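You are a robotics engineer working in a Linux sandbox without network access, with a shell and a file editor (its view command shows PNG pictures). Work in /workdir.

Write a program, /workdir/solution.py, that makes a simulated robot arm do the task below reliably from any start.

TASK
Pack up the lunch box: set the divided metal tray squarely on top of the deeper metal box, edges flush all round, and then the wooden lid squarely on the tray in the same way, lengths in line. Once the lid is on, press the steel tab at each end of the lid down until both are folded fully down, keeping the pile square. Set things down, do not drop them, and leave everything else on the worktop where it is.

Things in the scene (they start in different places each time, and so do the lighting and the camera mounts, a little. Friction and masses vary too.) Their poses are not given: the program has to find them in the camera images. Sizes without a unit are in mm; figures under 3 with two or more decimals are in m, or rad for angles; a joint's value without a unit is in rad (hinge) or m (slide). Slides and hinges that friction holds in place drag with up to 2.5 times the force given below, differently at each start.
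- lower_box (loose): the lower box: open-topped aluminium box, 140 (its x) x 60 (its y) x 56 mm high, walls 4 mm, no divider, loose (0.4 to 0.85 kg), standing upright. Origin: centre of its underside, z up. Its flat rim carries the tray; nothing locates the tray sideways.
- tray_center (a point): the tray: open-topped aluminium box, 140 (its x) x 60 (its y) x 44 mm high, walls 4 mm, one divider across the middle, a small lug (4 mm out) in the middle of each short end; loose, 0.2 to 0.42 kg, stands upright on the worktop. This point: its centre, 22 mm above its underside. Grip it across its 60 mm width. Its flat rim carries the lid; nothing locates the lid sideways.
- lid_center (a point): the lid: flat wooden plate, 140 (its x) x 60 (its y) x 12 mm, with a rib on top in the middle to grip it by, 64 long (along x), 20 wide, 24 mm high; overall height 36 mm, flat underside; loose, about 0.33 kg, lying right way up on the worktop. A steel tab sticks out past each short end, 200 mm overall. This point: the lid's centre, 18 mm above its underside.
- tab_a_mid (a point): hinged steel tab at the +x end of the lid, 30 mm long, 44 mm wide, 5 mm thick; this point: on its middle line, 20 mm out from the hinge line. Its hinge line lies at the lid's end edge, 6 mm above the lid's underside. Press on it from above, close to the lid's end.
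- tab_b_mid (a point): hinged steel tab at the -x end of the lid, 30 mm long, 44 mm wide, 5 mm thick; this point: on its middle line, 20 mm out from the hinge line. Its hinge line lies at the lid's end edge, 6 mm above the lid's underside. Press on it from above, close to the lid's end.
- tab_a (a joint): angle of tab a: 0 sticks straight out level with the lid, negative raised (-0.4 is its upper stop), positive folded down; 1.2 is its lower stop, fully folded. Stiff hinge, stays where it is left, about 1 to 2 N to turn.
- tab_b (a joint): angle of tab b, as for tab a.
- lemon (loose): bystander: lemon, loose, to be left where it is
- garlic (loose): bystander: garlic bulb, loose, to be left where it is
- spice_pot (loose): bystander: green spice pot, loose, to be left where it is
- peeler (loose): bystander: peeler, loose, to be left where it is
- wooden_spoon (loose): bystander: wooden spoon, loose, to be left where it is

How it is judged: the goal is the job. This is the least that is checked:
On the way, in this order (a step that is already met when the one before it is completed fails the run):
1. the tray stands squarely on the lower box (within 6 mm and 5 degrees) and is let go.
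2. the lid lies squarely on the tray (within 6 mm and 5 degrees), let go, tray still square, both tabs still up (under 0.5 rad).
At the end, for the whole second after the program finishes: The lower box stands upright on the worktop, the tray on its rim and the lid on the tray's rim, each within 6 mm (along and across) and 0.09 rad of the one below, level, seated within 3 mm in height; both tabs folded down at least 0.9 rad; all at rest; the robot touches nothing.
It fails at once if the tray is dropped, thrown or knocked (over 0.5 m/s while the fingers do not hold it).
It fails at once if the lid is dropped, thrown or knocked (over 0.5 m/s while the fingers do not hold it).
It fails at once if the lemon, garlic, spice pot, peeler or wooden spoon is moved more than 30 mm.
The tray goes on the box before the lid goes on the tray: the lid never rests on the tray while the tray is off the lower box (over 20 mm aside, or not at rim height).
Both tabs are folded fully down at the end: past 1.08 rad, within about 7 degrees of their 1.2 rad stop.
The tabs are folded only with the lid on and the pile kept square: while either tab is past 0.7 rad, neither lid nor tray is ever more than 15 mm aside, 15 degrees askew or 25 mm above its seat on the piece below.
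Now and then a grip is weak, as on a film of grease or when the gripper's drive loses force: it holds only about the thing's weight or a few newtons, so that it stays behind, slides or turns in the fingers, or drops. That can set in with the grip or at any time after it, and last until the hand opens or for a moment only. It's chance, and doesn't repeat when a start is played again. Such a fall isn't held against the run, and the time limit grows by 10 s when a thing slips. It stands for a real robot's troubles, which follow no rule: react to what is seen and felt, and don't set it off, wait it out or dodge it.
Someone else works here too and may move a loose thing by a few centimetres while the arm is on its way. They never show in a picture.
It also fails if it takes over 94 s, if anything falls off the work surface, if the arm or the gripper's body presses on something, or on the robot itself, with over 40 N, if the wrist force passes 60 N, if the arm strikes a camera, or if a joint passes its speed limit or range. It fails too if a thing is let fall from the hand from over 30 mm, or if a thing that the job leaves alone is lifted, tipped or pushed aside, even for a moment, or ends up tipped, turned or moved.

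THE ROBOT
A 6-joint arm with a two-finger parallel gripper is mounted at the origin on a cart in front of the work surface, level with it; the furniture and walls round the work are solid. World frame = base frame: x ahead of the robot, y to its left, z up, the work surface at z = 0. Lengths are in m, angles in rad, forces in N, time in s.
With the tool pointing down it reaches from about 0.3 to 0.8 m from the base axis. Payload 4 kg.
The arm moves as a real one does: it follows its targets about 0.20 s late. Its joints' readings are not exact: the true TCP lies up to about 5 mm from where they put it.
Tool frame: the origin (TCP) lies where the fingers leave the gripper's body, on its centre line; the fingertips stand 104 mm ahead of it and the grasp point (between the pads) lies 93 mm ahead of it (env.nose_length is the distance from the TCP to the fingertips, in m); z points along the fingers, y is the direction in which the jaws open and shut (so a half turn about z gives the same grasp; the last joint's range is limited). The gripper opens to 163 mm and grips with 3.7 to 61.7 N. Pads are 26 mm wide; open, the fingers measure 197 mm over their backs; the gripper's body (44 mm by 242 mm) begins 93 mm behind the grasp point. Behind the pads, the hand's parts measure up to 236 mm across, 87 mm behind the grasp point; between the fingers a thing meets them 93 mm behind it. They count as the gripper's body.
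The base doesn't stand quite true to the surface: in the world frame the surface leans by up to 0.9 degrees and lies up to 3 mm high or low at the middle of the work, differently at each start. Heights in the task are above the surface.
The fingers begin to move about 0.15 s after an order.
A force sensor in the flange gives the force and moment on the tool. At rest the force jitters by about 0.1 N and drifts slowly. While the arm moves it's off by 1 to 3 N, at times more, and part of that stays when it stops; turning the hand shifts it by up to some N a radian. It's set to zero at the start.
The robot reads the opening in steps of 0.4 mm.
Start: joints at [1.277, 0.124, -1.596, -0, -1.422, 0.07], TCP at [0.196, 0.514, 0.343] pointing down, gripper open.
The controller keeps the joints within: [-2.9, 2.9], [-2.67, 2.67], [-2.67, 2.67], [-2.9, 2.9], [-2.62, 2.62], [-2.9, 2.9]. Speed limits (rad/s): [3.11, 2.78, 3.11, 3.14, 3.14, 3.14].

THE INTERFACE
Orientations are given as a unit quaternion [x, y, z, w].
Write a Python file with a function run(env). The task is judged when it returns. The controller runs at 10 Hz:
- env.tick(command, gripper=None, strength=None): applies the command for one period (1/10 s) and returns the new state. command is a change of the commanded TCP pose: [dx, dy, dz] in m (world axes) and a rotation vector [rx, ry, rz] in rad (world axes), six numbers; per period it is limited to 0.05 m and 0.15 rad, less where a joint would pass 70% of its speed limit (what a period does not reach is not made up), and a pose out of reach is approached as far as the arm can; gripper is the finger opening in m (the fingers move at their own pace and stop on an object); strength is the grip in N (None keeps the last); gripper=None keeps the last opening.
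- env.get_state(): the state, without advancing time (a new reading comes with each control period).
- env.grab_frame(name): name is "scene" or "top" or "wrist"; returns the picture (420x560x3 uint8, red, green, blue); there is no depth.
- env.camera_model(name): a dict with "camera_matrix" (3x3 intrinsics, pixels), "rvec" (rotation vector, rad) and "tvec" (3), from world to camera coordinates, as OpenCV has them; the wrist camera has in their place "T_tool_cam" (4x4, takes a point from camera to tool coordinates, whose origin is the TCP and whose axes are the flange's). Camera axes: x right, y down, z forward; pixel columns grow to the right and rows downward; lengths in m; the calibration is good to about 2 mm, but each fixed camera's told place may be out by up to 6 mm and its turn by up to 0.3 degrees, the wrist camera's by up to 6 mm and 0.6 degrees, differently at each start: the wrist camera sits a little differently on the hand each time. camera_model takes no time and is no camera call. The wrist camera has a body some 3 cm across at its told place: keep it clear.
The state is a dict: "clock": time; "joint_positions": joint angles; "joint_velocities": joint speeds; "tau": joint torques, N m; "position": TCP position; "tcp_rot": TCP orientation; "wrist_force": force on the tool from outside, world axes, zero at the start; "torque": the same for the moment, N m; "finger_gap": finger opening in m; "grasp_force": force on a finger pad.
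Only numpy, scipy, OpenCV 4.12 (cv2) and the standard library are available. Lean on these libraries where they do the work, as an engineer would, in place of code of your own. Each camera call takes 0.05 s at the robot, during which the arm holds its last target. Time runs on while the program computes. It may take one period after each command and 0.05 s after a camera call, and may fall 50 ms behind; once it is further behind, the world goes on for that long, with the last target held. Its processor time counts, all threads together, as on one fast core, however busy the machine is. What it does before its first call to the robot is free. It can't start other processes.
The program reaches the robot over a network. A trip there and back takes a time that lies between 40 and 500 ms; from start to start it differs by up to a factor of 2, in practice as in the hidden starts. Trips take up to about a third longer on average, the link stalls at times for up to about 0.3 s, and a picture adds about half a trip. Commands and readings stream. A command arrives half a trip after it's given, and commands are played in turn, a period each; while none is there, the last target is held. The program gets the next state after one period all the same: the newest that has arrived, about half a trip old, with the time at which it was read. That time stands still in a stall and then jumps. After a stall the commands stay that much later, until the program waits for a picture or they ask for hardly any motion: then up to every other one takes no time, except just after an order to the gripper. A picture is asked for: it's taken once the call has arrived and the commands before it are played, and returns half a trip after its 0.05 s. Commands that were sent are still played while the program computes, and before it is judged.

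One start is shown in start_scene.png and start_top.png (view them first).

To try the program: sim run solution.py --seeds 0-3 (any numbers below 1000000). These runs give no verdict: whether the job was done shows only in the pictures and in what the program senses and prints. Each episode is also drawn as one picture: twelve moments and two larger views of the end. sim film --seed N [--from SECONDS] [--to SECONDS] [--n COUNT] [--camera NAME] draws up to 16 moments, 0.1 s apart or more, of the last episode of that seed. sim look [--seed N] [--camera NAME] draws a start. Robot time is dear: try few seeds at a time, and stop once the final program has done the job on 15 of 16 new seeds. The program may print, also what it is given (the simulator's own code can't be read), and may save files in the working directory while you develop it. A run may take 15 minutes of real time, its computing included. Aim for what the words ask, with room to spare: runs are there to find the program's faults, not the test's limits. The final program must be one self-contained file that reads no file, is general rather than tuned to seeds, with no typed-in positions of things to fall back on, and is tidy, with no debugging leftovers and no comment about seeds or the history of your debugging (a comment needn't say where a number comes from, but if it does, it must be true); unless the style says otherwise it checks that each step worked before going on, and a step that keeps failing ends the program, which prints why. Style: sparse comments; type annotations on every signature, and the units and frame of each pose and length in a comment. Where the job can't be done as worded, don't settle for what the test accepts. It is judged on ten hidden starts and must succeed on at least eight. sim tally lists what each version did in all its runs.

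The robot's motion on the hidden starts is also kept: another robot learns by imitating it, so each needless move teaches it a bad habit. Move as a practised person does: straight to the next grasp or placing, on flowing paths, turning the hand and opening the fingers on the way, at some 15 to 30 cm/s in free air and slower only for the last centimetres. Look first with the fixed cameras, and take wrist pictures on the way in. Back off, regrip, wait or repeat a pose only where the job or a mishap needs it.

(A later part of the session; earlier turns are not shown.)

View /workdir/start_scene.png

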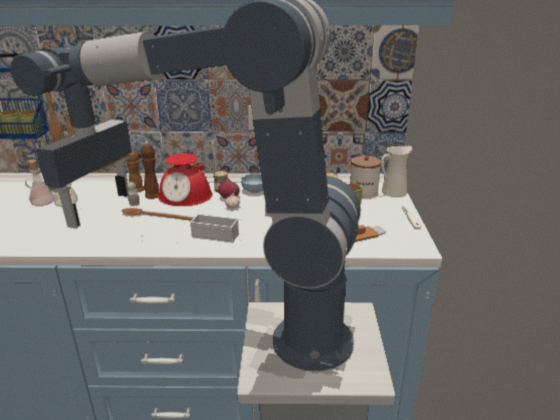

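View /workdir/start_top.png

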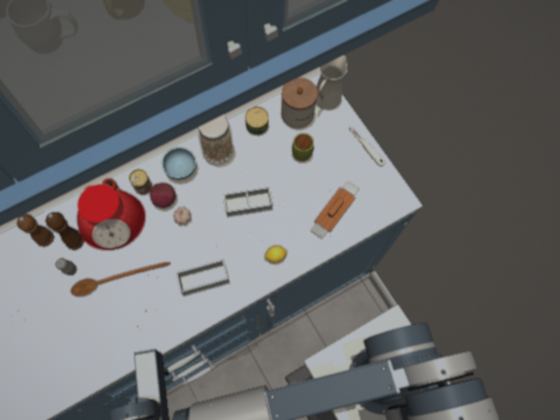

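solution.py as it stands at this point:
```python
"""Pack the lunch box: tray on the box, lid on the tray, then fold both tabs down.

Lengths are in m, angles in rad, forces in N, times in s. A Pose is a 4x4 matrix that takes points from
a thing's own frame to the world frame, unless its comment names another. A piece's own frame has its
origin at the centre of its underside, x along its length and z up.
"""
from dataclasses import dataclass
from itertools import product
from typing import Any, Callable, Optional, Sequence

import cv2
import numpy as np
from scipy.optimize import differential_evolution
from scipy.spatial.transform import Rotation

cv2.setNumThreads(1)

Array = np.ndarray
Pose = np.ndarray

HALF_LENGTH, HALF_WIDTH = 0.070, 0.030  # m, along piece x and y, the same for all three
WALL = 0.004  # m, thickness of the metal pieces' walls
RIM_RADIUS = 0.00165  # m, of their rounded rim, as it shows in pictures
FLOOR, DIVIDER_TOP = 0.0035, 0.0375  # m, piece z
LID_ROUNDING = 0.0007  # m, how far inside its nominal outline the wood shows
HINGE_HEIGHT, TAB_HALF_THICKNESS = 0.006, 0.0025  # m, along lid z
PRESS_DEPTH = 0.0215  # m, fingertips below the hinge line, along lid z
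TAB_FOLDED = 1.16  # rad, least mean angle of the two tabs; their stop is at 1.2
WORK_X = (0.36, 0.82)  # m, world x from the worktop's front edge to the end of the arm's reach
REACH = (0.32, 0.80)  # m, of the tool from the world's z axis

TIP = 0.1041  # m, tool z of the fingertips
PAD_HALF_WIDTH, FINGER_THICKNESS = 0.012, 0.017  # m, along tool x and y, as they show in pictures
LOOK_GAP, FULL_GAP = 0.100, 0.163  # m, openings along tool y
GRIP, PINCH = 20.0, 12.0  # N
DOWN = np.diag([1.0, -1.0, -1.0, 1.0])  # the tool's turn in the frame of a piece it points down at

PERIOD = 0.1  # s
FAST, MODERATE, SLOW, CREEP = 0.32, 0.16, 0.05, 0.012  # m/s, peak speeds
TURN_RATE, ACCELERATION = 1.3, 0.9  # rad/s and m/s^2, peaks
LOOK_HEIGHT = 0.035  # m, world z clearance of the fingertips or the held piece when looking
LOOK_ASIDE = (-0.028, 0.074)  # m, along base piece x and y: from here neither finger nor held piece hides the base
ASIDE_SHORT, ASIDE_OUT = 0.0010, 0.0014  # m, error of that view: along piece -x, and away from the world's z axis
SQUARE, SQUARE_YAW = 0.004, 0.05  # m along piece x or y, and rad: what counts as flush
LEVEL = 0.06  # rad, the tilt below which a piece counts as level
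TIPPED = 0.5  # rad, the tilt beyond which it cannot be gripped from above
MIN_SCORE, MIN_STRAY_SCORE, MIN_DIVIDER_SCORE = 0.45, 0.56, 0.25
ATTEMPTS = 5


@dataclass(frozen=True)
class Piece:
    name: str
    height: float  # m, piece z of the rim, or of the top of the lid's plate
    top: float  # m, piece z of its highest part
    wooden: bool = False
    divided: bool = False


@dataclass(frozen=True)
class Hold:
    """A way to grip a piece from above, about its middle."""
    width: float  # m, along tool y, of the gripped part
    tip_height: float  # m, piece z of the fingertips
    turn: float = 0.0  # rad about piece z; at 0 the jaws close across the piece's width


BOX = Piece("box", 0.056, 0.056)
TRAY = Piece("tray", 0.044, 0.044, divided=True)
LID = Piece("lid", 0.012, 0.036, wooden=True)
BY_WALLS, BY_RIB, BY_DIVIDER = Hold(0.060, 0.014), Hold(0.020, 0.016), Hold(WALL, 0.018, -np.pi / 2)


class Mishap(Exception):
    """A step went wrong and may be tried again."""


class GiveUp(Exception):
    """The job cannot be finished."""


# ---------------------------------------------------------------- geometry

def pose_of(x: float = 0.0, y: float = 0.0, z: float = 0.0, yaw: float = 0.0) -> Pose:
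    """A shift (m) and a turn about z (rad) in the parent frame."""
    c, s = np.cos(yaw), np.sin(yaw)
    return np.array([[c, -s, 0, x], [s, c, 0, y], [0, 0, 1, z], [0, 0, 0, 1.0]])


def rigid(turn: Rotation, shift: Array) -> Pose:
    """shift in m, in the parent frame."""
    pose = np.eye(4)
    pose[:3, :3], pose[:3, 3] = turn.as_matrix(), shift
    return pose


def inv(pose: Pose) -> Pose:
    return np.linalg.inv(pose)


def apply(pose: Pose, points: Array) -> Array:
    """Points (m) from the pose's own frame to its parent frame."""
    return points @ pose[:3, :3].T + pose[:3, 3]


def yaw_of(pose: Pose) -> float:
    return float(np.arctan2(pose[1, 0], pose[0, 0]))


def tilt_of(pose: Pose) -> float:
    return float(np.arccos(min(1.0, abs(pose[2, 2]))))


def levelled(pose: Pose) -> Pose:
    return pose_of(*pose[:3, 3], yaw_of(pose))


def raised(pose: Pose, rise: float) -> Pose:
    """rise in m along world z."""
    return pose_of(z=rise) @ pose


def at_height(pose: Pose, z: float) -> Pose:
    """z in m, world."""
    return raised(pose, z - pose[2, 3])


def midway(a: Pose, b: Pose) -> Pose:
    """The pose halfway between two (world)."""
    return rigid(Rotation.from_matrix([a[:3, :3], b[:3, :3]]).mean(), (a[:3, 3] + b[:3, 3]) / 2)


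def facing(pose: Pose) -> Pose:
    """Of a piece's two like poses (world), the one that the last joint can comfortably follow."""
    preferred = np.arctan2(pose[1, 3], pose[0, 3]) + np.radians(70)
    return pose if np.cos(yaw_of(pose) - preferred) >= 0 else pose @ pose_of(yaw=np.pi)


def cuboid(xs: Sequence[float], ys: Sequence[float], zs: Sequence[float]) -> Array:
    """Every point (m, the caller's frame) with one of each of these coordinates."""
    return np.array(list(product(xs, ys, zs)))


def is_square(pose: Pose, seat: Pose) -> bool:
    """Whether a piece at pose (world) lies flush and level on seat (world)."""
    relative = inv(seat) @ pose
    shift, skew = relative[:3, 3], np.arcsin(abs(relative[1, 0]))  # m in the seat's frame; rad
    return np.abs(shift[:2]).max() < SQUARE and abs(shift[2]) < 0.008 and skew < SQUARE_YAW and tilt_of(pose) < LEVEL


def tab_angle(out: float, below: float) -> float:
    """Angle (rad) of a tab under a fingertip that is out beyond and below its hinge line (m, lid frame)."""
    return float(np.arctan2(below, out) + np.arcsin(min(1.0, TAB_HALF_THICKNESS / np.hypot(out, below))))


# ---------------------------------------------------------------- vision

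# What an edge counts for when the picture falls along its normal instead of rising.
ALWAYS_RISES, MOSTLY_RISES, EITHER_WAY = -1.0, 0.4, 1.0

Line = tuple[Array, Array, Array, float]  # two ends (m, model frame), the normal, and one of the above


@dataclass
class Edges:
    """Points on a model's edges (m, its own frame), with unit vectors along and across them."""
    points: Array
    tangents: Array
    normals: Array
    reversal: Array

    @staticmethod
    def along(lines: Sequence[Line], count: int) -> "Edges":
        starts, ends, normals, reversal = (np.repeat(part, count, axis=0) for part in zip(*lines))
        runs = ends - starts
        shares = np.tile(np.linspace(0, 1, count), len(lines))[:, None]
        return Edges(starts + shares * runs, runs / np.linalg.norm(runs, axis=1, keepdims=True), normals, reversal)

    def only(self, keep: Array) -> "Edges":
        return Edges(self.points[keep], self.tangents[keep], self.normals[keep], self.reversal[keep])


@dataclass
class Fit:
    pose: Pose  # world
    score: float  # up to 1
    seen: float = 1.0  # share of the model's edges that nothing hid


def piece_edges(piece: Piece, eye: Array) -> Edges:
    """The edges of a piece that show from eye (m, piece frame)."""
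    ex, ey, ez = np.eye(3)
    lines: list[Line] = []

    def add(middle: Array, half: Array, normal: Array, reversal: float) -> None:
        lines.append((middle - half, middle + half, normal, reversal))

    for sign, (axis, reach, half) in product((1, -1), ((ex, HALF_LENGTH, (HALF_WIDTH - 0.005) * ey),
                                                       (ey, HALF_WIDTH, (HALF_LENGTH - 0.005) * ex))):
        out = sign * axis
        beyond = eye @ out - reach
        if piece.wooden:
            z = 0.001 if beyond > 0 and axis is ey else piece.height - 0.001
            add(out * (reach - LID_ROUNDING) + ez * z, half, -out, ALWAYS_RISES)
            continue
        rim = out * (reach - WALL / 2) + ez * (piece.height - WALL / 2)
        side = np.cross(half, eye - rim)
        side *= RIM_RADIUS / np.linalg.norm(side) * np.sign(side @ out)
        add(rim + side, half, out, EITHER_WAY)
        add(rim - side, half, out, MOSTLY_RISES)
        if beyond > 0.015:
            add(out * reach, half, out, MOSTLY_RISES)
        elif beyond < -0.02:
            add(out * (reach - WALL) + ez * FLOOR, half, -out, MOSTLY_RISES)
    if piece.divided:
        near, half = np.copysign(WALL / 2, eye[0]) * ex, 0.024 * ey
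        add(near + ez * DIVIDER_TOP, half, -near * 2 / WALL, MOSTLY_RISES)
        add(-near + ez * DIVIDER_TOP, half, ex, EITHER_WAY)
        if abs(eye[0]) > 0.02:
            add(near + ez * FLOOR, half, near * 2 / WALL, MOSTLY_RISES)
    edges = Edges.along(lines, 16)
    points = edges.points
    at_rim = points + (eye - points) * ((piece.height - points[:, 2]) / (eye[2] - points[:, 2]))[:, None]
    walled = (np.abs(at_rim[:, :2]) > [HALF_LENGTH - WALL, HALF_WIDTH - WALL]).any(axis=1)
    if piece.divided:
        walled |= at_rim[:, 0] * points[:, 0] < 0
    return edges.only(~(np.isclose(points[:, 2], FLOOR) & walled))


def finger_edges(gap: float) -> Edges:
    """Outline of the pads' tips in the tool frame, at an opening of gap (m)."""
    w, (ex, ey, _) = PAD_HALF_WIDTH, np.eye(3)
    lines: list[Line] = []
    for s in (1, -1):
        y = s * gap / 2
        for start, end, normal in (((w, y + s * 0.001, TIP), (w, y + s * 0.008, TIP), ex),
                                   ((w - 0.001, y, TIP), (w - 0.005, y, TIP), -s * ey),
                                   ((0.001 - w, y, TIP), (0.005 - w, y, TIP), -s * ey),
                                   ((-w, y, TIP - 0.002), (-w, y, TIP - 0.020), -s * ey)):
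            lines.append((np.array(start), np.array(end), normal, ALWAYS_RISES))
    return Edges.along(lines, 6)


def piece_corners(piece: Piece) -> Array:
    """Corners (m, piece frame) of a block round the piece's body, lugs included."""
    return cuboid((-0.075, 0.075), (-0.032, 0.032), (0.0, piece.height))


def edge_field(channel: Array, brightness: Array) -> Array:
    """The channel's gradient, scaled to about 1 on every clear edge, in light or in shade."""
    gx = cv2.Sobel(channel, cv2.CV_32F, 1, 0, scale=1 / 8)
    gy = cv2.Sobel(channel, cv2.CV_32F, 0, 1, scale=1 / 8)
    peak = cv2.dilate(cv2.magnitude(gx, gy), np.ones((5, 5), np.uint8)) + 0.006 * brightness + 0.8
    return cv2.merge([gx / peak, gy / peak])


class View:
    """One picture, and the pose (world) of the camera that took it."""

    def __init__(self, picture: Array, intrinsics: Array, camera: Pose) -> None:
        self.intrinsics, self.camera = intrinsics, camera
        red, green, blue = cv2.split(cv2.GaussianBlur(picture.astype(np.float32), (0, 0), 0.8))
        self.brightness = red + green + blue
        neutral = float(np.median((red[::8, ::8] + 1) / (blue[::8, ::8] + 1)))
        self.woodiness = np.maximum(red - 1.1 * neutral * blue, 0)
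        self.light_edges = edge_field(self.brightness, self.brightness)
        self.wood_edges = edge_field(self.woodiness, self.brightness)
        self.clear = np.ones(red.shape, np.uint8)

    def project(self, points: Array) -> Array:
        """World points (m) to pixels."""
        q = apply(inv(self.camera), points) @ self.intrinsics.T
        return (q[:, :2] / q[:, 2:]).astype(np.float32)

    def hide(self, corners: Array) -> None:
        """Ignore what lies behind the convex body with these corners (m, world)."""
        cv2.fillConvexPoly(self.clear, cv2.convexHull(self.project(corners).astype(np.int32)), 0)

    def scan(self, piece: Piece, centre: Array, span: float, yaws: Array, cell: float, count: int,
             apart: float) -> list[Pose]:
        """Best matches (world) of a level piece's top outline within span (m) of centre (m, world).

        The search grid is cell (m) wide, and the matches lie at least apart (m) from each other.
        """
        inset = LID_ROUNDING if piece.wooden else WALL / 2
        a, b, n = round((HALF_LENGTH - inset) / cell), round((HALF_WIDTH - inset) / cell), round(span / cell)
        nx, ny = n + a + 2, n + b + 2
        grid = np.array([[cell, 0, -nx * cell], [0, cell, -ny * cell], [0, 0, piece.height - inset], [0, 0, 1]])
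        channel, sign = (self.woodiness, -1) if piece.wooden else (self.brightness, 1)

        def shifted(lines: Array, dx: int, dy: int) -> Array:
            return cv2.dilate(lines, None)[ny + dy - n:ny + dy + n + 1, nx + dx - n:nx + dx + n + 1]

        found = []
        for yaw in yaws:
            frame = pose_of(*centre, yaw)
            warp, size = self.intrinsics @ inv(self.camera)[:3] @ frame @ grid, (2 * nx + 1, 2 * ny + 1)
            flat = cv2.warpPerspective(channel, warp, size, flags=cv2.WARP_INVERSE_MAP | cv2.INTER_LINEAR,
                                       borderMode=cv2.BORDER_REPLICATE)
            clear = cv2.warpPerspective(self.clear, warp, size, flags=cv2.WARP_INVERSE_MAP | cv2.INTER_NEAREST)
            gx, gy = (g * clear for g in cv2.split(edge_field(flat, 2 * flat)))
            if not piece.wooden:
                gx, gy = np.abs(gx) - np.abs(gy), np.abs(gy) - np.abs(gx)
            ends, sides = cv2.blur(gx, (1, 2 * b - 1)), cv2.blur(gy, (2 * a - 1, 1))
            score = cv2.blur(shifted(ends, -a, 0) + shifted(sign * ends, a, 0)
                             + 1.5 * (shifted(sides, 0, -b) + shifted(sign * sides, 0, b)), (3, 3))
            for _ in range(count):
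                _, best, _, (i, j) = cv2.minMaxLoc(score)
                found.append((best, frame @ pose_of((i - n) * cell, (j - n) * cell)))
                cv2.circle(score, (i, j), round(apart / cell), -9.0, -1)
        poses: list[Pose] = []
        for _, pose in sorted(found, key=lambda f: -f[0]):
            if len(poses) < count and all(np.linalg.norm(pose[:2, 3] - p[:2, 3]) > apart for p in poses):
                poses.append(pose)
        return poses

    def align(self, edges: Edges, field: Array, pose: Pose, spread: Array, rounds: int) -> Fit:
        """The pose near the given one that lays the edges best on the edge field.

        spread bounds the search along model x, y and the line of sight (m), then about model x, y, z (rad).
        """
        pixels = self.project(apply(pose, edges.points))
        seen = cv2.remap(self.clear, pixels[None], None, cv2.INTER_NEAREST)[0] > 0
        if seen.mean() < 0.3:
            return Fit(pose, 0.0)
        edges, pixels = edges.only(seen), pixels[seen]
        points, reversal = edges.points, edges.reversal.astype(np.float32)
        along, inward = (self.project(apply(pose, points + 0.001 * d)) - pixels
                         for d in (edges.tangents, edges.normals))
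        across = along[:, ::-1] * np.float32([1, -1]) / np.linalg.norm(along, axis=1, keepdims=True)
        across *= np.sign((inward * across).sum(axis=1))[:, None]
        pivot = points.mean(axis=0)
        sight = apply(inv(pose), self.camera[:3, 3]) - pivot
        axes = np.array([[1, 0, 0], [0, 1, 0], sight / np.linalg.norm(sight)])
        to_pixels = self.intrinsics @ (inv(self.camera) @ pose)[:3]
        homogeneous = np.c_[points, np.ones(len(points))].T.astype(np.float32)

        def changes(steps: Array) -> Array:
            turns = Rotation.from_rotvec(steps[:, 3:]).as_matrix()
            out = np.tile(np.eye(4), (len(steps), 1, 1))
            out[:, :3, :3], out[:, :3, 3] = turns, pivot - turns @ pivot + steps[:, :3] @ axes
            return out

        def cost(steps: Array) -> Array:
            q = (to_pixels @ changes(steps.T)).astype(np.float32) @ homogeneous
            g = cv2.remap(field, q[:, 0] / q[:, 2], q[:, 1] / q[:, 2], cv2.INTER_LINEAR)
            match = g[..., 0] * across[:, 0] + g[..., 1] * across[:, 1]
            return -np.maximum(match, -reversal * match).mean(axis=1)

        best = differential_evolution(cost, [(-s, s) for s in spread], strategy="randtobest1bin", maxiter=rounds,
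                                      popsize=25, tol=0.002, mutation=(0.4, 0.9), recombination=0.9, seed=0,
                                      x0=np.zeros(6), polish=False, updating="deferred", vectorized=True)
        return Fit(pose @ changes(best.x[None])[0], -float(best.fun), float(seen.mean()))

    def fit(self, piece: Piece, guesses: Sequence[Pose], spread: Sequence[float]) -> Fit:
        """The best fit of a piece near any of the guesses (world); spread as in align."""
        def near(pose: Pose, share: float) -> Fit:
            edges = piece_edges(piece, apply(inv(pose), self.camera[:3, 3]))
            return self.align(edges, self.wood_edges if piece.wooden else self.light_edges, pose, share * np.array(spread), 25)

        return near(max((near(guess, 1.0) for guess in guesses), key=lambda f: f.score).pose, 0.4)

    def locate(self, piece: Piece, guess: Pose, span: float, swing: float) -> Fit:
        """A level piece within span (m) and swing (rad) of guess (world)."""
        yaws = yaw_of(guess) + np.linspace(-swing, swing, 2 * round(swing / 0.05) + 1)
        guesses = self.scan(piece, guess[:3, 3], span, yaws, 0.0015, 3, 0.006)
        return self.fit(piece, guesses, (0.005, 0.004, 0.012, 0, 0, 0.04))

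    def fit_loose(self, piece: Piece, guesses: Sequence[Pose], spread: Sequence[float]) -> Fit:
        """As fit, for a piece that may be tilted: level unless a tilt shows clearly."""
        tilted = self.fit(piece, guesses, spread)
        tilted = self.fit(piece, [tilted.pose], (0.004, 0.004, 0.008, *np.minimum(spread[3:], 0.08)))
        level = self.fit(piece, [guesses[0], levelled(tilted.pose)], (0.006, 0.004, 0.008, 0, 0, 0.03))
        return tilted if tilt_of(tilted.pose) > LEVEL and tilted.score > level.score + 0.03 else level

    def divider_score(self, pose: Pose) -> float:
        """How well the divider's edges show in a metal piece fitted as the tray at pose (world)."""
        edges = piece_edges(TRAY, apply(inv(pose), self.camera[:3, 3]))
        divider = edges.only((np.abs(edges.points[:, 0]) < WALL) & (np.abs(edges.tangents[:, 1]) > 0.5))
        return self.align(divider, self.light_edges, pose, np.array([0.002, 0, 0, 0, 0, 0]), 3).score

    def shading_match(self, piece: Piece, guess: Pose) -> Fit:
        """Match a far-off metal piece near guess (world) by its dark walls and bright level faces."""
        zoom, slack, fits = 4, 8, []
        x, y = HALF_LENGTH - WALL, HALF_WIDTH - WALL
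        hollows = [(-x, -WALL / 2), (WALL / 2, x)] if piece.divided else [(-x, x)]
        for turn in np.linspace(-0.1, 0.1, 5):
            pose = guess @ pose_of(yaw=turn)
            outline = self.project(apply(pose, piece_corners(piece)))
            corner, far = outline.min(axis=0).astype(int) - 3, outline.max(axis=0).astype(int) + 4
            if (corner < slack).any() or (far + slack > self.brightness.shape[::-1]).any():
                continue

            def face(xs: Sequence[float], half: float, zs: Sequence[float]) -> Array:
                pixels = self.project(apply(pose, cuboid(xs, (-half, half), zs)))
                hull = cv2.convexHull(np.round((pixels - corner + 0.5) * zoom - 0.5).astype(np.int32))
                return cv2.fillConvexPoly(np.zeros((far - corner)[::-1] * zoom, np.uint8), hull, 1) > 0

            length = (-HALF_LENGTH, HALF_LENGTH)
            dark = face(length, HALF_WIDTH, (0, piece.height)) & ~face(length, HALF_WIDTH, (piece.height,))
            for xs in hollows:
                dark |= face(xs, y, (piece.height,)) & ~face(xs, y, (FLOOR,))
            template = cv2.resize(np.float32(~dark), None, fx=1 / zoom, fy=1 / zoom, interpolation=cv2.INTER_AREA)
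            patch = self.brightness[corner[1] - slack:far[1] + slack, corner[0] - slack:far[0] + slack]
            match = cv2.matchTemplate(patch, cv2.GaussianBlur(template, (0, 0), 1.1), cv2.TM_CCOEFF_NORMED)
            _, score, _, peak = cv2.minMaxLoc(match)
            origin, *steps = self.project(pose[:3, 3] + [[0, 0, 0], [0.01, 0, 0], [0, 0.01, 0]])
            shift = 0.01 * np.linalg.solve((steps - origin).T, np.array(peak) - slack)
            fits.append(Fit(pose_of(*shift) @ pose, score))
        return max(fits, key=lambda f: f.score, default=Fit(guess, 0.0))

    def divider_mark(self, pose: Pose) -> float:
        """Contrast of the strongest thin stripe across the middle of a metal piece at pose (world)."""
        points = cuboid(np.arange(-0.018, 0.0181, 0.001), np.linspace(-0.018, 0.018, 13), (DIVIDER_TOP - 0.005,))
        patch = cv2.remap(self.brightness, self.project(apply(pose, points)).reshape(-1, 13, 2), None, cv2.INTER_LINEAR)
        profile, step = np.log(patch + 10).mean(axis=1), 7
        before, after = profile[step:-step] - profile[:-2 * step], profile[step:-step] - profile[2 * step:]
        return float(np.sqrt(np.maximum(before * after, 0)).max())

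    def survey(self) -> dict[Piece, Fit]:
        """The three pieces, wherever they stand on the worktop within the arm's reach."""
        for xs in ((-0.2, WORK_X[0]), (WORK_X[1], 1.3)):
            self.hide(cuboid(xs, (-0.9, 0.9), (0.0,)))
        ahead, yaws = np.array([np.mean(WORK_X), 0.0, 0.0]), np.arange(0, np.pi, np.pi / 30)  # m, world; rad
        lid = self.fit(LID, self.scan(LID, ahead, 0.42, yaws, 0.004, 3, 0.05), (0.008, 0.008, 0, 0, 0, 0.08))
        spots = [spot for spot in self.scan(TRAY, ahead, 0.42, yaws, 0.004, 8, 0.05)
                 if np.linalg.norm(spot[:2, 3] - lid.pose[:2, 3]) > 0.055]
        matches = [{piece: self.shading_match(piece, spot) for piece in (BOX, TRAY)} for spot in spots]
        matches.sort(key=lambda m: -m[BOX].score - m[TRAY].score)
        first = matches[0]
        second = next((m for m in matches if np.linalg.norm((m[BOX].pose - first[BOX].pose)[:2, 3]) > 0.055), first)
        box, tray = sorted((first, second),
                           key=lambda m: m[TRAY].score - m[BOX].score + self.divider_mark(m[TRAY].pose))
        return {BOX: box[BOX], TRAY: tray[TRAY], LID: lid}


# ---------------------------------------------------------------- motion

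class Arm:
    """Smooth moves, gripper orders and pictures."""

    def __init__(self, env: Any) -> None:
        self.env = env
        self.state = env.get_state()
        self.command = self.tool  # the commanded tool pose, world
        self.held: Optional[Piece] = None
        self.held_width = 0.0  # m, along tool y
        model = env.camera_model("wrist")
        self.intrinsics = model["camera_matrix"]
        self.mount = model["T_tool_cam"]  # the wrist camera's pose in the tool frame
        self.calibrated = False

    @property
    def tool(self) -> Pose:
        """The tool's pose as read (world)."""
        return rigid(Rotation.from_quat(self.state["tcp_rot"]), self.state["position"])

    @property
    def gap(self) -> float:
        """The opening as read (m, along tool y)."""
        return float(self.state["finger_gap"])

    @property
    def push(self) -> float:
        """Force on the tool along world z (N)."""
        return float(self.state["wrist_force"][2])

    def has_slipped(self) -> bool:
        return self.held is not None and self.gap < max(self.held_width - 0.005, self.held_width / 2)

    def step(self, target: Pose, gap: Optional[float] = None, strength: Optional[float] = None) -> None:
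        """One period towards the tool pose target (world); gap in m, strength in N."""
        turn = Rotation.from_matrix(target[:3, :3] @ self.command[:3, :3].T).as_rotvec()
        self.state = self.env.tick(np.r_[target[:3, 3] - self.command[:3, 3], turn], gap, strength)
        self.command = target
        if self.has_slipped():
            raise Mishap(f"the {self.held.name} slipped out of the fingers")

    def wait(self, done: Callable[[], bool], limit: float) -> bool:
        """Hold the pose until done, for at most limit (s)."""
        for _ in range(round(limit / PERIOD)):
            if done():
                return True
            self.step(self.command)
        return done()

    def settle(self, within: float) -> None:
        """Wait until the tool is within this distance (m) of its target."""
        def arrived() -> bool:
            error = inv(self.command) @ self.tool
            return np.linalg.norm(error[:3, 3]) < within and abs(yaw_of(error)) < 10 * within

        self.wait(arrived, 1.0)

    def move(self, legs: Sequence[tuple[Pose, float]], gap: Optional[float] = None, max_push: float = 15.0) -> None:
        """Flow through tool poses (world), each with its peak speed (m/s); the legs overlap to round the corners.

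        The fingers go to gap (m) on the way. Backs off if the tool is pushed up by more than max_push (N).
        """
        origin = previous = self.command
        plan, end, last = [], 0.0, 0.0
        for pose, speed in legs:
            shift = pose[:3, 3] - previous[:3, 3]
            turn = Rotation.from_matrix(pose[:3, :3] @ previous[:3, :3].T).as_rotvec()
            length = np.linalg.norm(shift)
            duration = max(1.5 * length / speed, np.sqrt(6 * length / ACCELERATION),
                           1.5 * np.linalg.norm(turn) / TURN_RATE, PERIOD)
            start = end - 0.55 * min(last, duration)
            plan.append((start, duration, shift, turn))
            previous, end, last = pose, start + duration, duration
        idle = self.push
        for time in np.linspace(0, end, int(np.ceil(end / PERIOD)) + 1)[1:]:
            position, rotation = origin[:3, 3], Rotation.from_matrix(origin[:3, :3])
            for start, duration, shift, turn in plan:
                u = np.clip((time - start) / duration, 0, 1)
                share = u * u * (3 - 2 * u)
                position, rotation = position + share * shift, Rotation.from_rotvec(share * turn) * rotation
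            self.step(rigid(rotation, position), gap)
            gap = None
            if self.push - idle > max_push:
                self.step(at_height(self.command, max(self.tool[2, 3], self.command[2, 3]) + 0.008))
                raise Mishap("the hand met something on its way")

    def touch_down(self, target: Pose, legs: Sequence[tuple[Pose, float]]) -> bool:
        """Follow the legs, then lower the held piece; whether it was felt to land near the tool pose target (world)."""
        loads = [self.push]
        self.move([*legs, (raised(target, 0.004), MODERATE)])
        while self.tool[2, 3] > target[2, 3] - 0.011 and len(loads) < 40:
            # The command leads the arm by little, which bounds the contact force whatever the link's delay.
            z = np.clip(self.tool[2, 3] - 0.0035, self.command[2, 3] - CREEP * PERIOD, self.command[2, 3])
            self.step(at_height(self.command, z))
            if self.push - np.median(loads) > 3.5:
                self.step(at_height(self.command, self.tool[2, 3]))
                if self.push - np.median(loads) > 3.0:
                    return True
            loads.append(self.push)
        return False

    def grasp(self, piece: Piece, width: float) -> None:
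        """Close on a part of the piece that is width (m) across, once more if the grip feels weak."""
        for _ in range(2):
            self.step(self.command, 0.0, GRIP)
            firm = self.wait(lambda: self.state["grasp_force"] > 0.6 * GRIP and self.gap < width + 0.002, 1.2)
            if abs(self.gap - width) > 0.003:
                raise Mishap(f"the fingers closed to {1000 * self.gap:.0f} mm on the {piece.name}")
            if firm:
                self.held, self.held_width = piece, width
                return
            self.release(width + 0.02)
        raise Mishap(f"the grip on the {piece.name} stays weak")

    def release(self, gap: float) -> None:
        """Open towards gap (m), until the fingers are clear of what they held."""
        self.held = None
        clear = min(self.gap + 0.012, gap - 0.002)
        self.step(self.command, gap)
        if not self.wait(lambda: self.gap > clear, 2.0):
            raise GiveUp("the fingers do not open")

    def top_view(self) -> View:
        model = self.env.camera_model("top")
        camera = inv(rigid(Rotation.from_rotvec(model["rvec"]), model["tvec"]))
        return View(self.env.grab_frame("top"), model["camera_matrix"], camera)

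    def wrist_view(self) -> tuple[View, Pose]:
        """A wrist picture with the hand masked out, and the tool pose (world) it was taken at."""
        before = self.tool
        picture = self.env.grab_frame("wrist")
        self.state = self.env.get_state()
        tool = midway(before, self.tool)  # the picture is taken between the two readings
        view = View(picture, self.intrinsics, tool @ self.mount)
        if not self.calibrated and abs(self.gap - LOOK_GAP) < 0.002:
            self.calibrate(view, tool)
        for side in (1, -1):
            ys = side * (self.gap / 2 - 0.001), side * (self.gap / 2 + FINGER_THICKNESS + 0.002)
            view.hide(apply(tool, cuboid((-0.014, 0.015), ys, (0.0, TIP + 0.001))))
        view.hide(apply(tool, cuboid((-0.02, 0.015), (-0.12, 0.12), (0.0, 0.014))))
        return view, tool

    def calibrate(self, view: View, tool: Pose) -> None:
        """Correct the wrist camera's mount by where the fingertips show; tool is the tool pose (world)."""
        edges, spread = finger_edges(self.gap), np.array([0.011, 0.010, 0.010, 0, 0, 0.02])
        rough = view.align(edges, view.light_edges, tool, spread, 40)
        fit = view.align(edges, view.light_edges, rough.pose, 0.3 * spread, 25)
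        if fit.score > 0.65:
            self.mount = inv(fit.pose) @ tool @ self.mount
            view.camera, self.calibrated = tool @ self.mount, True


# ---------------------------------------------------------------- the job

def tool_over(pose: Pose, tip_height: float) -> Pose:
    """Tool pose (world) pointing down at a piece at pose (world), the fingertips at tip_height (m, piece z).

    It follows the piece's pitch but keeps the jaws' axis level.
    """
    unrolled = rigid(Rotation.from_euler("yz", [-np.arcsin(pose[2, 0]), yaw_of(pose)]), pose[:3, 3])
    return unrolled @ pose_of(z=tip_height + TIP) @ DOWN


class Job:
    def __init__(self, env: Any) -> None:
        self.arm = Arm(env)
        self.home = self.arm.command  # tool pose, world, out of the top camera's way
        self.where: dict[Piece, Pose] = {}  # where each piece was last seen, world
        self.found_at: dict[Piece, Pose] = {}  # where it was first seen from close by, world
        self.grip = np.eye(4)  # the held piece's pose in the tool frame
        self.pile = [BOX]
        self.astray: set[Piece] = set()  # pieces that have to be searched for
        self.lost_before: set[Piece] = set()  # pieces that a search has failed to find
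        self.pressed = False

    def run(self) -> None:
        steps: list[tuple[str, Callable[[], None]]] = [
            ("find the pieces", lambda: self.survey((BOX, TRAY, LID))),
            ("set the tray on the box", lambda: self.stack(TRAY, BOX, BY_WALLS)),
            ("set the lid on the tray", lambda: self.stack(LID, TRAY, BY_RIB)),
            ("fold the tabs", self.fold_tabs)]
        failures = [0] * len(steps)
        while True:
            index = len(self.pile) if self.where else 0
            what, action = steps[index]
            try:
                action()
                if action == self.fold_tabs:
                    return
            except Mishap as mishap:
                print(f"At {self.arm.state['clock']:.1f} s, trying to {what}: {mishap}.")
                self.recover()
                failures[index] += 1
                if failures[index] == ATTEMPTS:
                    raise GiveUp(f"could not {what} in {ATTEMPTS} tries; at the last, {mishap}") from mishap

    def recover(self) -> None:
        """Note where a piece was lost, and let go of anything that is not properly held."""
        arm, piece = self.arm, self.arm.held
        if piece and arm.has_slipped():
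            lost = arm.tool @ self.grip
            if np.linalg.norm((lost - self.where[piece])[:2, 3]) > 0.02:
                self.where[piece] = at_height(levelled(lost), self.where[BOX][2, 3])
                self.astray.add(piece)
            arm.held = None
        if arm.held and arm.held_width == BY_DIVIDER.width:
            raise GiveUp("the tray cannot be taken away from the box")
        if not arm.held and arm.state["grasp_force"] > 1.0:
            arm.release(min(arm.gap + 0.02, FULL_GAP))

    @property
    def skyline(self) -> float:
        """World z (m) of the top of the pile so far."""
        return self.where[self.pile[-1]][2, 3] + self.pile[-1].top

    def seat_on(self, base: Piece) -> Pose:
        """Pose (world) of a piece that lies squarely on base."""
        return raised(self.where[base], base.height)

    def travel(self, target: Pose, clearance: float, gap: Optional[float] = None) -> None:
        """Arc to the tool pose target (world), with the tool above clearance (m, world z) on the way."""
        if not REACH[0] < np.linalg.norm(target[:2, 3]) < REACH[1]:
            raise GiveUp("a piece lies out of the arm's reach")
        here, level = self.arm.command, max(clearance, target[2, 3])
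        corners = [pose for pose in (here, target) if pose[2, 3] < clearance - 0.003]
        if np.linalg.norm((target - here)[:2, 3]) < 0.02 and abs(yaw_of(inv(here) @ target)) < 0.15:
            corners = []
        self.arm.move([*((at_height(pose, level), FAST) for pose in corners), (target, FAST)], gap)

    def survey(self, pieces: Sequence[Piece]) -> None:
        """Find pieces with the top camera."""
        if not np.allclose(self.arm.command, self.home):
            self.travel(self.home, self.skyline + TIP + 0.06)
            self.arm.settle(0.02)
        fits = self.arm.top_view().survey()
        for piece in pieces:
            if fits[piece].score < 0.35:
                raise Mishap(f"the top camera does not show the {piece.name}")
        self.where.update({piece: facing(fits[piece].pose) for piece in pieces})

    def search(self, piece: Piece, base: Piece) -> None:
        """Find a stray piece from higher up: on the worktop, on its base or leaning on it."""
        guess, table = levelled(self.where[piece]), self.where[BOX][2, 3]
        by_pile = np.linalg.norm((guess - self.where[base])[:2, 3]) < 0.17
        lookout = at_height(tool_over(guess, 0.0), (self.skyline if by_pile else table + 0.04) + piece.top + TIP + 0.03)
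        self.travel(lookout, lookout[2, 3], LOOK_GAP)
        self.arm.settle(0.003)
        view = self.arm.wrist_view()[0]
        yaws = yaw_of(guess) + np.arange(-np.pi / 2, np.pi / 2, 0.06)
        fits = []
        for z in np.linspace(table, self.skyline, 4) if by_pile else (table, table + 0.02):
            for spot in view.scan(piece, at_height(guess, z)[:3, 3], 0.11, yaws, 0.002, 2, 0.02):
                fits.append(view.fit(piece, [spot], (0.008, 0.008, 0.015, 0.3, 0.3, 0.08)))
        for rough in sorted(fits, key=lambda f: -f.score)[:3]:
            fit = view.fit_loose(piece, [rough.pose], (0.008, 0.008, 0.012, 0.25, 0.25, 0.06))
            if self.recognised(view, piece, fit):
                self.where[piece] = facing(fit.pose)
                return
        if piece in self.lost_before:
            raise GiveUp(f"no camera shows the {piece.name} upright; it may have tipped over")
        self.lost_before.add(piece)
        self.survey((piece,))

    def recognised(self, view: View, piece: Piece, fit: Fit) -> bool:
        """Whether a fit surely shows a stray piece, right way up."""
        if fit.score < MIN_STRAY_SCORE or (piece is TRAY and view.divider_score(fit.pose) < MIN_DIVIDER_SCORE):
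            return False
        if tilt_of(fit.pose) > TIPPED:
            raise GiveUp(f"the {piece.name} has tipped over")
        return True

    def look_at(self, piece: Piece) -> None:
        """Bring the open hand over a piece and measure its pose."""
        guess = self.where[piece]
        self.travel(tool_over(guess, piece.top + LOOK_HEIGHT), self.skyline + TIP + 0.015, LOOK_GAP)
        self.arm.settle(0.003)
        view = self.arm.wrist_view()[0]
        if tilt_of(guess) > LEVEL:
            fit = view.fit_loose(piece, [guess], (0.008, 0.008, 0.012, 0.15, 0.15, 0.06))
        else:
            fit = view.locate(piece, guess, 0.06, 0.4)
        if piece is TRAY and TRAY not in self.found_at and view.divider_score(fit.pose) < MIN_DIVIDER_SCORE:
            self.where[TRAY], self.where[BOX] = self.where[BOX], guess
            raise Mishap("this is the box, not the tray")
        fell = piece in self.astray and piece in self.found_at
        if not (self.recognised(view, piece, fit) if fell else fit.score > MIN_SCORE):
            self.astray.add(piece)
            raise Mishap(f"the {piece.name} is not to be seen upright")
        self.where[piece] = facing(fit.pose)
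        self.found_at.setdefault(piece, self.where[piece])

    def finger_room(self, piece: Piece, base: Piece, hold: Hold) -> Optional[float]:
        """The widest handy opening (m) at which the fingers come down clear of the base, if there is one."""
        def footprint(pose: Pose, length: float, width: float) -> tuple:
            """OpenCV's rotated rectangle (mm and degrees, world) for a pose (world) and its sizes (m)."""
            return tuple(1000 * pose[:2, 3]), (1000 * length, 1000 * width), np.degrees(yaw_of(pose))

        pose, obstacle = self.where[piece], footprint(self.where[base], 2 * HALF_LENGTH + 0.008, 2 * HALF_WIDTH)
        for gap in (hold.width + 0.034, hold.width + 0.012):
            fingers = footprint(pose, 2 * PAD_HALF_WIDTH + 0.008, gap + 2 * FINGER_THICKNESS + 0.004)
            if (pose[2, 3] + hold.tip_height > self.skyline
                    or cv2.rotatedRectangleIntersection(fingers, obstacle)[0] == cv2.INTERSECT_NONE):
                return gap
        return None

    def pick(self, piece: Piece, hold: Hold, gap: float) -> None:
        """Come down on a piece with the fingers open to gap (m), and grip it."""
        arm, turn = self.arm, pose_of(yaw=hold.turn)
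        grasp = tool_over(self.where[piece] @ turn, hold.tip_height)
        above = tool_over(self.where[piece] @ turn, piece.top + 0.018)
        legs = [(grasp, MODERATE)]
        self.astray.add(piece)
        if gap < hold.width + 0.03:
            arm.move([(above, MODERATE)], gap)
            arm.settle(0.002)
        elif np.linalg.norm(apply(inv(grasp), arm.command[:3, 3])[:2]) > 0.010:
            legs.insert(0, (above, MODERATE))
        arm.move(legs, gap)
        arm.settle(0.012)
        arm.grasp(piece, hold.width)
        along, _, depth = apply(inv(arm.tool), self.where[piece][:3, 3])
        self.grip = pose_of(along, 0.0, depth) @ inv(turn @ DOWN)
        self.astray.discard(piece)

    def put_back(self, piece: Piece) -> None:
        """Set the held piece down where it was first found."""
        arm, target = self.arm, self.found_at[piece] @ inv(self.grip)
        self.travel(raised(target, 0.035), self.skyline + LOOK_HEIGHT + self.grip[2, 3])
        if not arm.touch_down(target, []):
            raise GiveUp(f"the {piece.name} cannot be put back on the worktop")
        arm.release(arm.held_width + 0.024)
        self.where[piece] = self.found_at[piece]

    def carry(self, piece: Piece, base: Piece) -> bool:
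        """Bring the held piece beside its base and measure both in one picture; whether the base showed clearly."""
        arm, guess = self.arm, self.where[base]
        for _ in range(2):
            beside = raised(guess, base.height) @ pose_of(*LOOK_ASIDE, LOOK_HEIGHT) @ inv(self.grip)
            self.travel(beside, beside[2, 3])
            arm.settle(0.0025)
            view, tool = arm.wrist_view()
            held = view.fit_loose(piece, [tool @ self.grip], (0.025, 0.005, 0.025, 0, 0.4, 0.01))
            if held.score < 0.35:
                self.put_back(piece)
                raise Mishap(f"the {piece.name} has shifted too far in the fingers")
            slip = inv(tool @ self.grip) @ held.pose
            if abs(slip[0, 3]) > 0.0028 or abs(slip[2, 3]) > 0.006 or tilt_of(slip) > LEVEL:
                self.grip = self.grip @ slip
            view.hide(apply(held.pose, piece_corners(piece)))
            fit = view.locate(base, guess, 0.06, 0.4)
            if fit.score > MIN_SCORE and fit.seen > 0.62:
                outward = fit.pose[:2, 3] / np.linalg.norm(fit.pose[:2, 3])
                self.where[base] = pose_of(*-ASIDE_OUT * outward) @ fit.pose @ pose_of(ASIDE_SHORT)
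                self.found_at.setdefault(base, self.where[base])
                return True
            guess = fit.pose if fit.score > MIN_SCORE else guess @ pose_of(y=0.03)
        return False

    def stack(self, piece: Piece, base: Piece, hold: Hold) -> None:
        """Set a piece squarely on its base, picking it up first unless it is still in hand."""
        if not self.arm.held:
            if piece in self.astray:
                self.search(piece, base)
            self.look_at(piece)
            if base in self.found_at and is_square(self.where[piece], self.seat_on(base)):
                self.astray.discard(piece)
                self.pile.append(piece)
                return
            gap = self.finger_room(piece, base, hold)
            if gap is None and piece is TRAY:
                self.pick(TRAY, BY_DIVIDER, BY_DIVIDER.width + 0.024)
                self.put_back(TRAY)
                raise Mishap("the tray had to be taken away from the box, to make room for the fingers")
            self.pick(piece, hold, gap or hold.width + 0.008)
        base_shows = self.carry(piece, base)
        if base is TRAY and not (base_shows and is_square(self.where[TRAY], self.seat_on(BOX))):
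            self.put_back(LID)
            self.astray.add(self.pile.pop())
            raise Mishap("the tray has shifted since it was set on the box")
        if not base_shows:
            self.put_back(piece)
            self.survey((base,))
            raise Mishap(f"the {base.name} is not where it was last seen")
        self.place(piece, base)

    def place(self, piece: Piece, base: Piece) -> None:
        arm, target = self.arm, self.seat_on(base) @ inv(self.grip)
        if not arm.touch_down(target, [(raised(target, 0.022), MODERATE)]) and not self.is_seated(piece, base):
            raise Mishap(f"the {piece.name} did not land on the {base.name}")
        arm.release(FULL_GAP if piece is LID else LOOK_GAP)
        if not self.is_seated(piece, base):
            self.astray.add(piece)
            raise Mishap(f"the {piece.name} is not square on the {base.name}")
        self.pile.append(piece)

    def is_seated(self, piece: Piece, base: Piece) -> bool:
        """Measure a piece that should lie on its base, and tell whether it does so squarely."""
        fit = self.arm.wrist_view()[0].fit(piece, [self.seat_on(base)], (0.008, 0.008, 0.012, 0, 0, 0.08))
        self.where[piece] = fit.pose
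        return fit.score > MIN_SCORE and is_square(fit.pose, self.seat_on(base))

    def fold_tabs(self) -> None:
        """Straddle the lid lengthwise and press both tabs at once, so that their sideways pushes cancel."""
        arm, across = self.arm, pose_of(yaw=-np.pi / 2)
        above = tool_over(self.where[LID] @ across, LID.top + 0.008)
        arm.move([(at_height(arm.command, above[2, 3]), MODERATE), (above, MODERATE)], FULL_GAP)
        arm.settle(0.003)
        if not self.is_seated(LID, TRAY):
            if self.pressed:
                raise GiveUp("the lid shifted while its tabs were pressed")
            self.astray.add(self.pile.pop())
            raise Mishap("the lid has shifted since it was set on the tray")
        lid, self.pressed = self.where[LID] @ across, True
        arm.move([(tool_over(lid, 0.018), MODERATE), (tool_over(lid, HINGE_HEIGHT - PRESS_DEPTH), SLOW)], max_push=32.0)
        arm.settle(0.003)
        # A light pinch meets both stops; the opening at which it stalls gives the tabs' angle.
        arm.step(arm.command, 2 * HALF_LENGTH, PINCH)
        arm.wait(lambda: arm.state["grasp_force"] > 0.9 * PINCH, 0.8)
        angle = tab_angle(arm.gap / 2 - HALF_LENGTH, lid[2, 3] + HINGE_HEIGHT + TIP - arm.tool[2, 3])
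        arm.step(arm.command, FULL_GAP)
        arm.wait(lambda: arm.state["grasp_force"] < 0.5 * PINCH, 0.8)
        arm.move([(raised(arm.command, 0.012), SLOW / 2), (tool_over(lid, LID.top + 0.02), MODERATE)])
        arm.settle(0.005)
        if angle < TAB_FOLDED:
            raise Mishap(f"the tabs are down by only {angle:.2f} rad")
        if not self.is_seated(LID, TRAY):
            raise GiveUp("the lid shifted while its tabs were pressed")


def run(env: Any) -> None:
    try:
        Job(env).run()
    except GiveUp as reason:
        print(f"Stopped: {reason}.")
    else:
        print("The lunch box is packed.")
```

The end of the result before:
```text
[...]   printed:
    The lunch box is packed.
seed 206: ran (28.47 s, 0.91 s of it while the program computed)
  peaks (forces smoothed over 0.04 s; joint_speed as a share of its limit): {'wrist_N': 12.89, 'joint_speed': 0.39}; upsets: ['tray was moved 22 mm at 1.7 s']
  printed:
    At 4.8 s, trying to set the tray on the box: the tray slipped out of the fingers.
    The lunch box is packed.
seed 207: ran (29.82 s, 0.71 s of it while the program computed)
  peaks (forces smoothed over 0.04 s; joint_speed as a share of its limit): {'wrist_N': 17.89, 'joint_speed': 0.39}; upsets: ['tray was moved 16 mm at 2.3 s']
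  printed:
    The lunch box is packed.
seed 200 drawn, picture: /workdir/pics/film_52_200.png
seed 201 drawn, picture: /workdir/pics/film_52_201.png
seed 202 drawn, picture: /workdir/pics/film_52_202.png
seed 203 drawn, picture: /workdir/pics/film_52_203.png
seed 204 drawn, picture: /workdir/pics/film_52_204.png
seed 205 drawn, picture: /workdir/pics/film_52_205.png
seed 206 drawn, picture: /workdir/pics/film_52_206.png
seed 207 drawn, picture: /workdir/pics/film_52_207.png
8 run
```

```bash
cd /workdir; python3 - <<'E'
s=open('solution.py').read()
s=s.replace("            return self.align(edges, self.wood_edges if piece.wooden else self.light_edges, pose, share * np.array(spread), 25)","            field = self.wood_edges if piece.wooden else self.light_edges\n            return self.align(edges, field, pose, share * np.array(spread), 25)")
open('solution.py','w').write(s)
E
sim run solution.py --seeds 208-215 | grep -v drawn; python3 - <<'E'
import cv2,glob,numpy as np
o=[]
for s in range(200,216):
    im=cv2.imread(glob.glob(f'/workdir/pics/film_*_{s}.png')[-1])[675:]
    t=np.hstack([cv2.resize(im[130:400,60:480],(322,207)),cv2.resize(im[110:350,680:1070],(336,207))]); cv2.putText(t,str(s),(4,18),0,.6,(0,0,255),2); o.append(t)
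o+=[o[0]*0]*2
cv2.imwrite('/workdir/z.png',np.vstack([np.hstack(o[k:k+3]) for k in range(0,18,3)]))
E
sim tally | tail -30
```

View /workdir/z.png

```text
seed 208: ran (27.52 s, 0.82 s of it while the program computed)
  peaks (forces smoothed over 0.04 s; joint_speed as a share of its limit): {'wrist_N': 11.46, 'joint_speed': 0.39}
  printed:
    The lunch box is packed.
seed 209: ran (31.2 s, 0.94 s of it while the program computed)
  peaks (forces smoothed over 0.04 s; joint_speed as a share of its limit): {'wrist_N': 14.46, 'joint_speed': 0.39}
  printed:
    At 15.5 s, trying to set the lid on the tray: the lid slipped out of the fingers.
    The lunch box is packed.
seed 210: ran (25.25 s, 0.85 s of it while the program computed)
  peaks (forces smoothed over 0.04 s; joint_speed as a share of its limit): {'wrist_N': 8.59, 'joint_speed': 0.43}; upsets: ['tray was moved 23 mm at 1.9 s']
  printed:
    The lunch box is packed.
seed 211: ran (27.87 s, 0.86 s of it while the program computed)
  peaks (forces smoothed over 0.04 s; joint_speed as a share of its limit): {'wrist_N': 11.27, 'joint_speed': 0.39}; upsets: ['tray was moved 22 mm at 3.0 s']
  printed:
    The lunch box is packed.
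seed 212: ran (27.05 s, 0.79 s of it while the program computed)
  peaks (forces smoothed over 0.04 s; joint_speed as a share of its limit): {'wrist_N': 16.18, 'joint_speed': 0.4}
  printed:
    The lunch box is packed.
seed 213: ran (26.57 s, 0.78 s of it while the program computed)
  peaks (forces smoothed over 0.04 s; joint_speed as a share of its limit): {'wrist_N': 23.77, 'joint_speed': 0.39}
  printed:
    The lunch box is packed.
seed 214: ran (34.53 s, 1.12 s of it while the program computed)
  peaks (forces smoothed over 0.04 s; joint_speed as a share of its limit): {'wrist_N': 13.3, 'joint_speed': 0.4}; upsets: ['tray was moved 24 mm at 2.3 s']
  printed:
    At 15.9 s, trying to set the lid on the tray: the lid slipped out of the fingers.
    At 18.7 s, trying to set the lid on the tray: the lid slipped out of the fingers.
    The lunch box is packed.
seed 215: ran (28.21 s, 0.87 s of it while the program computed)
  peaks (forces smoothed over 0.04 s; joint_speed as a share of its limit): {'wrist_N': 10.66, 'joint_speed': 0.4}; upsets: ['tray was moved 25 mm at 2.9 s']
  printed:
    The lunch box is packed.
8 run
versions 1-4: 9 runs
version 5, dev.py: 5 runs, on seeds 2,20,23,25,45; peak wrist force 25 N, highest fall 0 mm, largest shift of a thing to be left alone 0 mm
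version 6, dev.py: 6 runs, on seeds 1,6-10; peak wrist force 31 N, highest fall 0 mm, largest shift of a thing to be left alone 0 mm
version 7, exp.py: 3 runs, on seeds 2,6,9; peak wrist force 1 N, highest fall 0 mm, largest shift of a thing to be left alone 0 mm
version 8, exp.py: 2 runs, on seeds 6,9; peak wrist force 41 N, highest fall 0 mm, largest shift of a thing to be left alone 0 mm
version 9, dev.py: 4 runs, on seeds 2,6,9,11; peak wrist force 20 N, highest fall 0 mm, largest shift of a thing to be left alone 0 mm
version 10, dev.py: 2 runs, on seeds 11-12; peak wrist force 46 N, highest fall 39 mm, largest shift of a thing to be left alone 43 mm
version 11, dev.py: 2 runs, on seeds 13-14; peak wrist force 11 N, highest fall 50 mm, largest shift of a thing to be left alone 0 mm
version 12, dev.py: 2 runs, on seeds 13,15; peak wrist force 16 N, highest fall 97 mm, largest shift of a thing to be left alone 3 mm
version 13, dev.py: 1 runs, on seeds 16; peak wrist force 18 N, highest fall 83 mm, largest shift of a thing to be left alone 0 mm
version 14, dev.py: 8 runs, on seeds 100-107; peak wrist force 20 N, highest fall 0 mm, largest shift of a thing to be left alone 0 mm
version 15, solution.py: 8 runs, on seeds 200-207; peak wrist force 20 N, highest fall 0 mm, largest shift of a thing to be left alone 0 mm
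version 16, solution.py as it stands: 8 runs, on seeds 208-215; peak wrist force 24 N, highest fall 1 mm, largest shift of a thing to be left alone 0 mm
```

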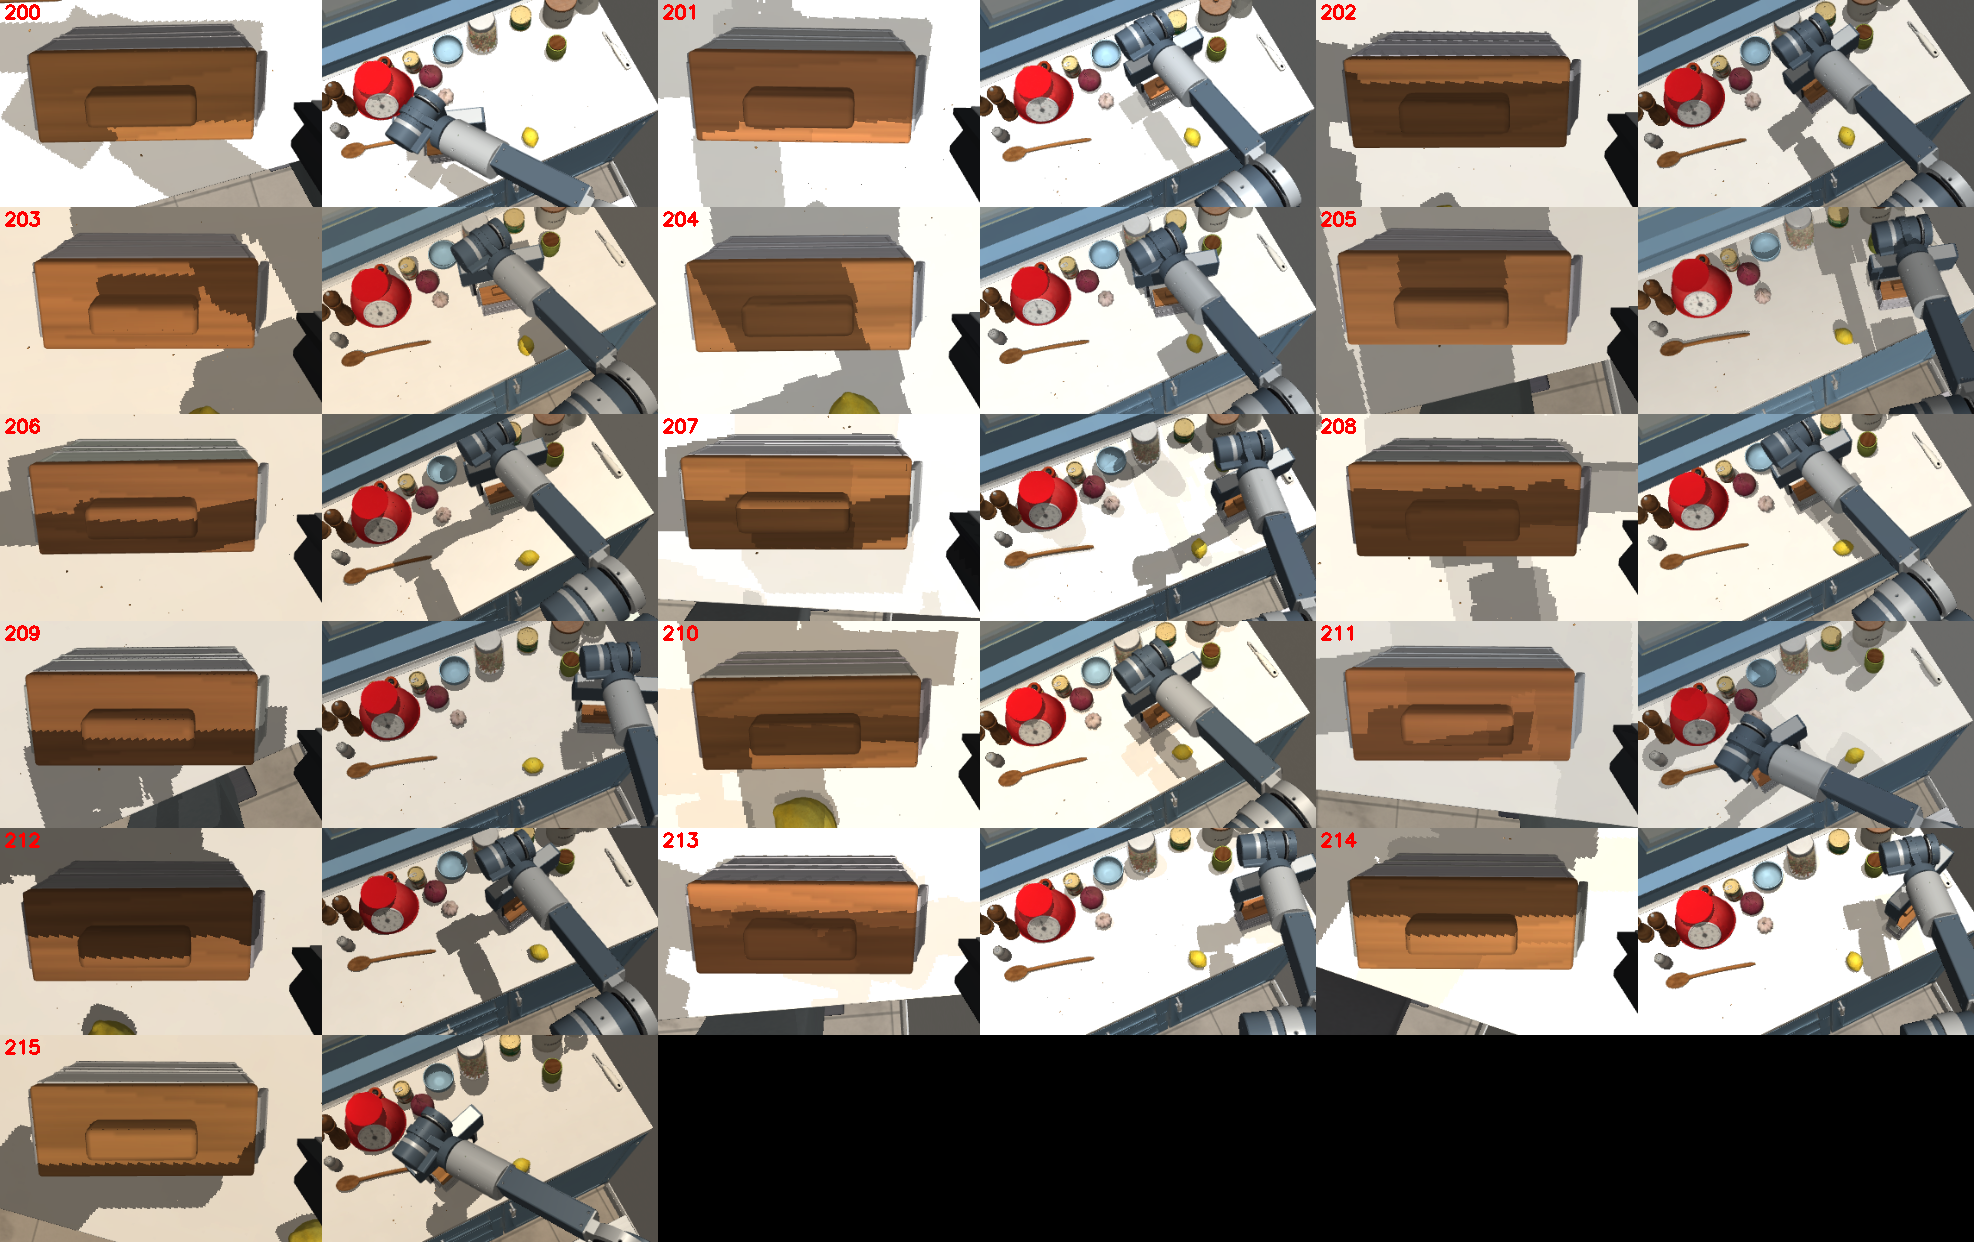

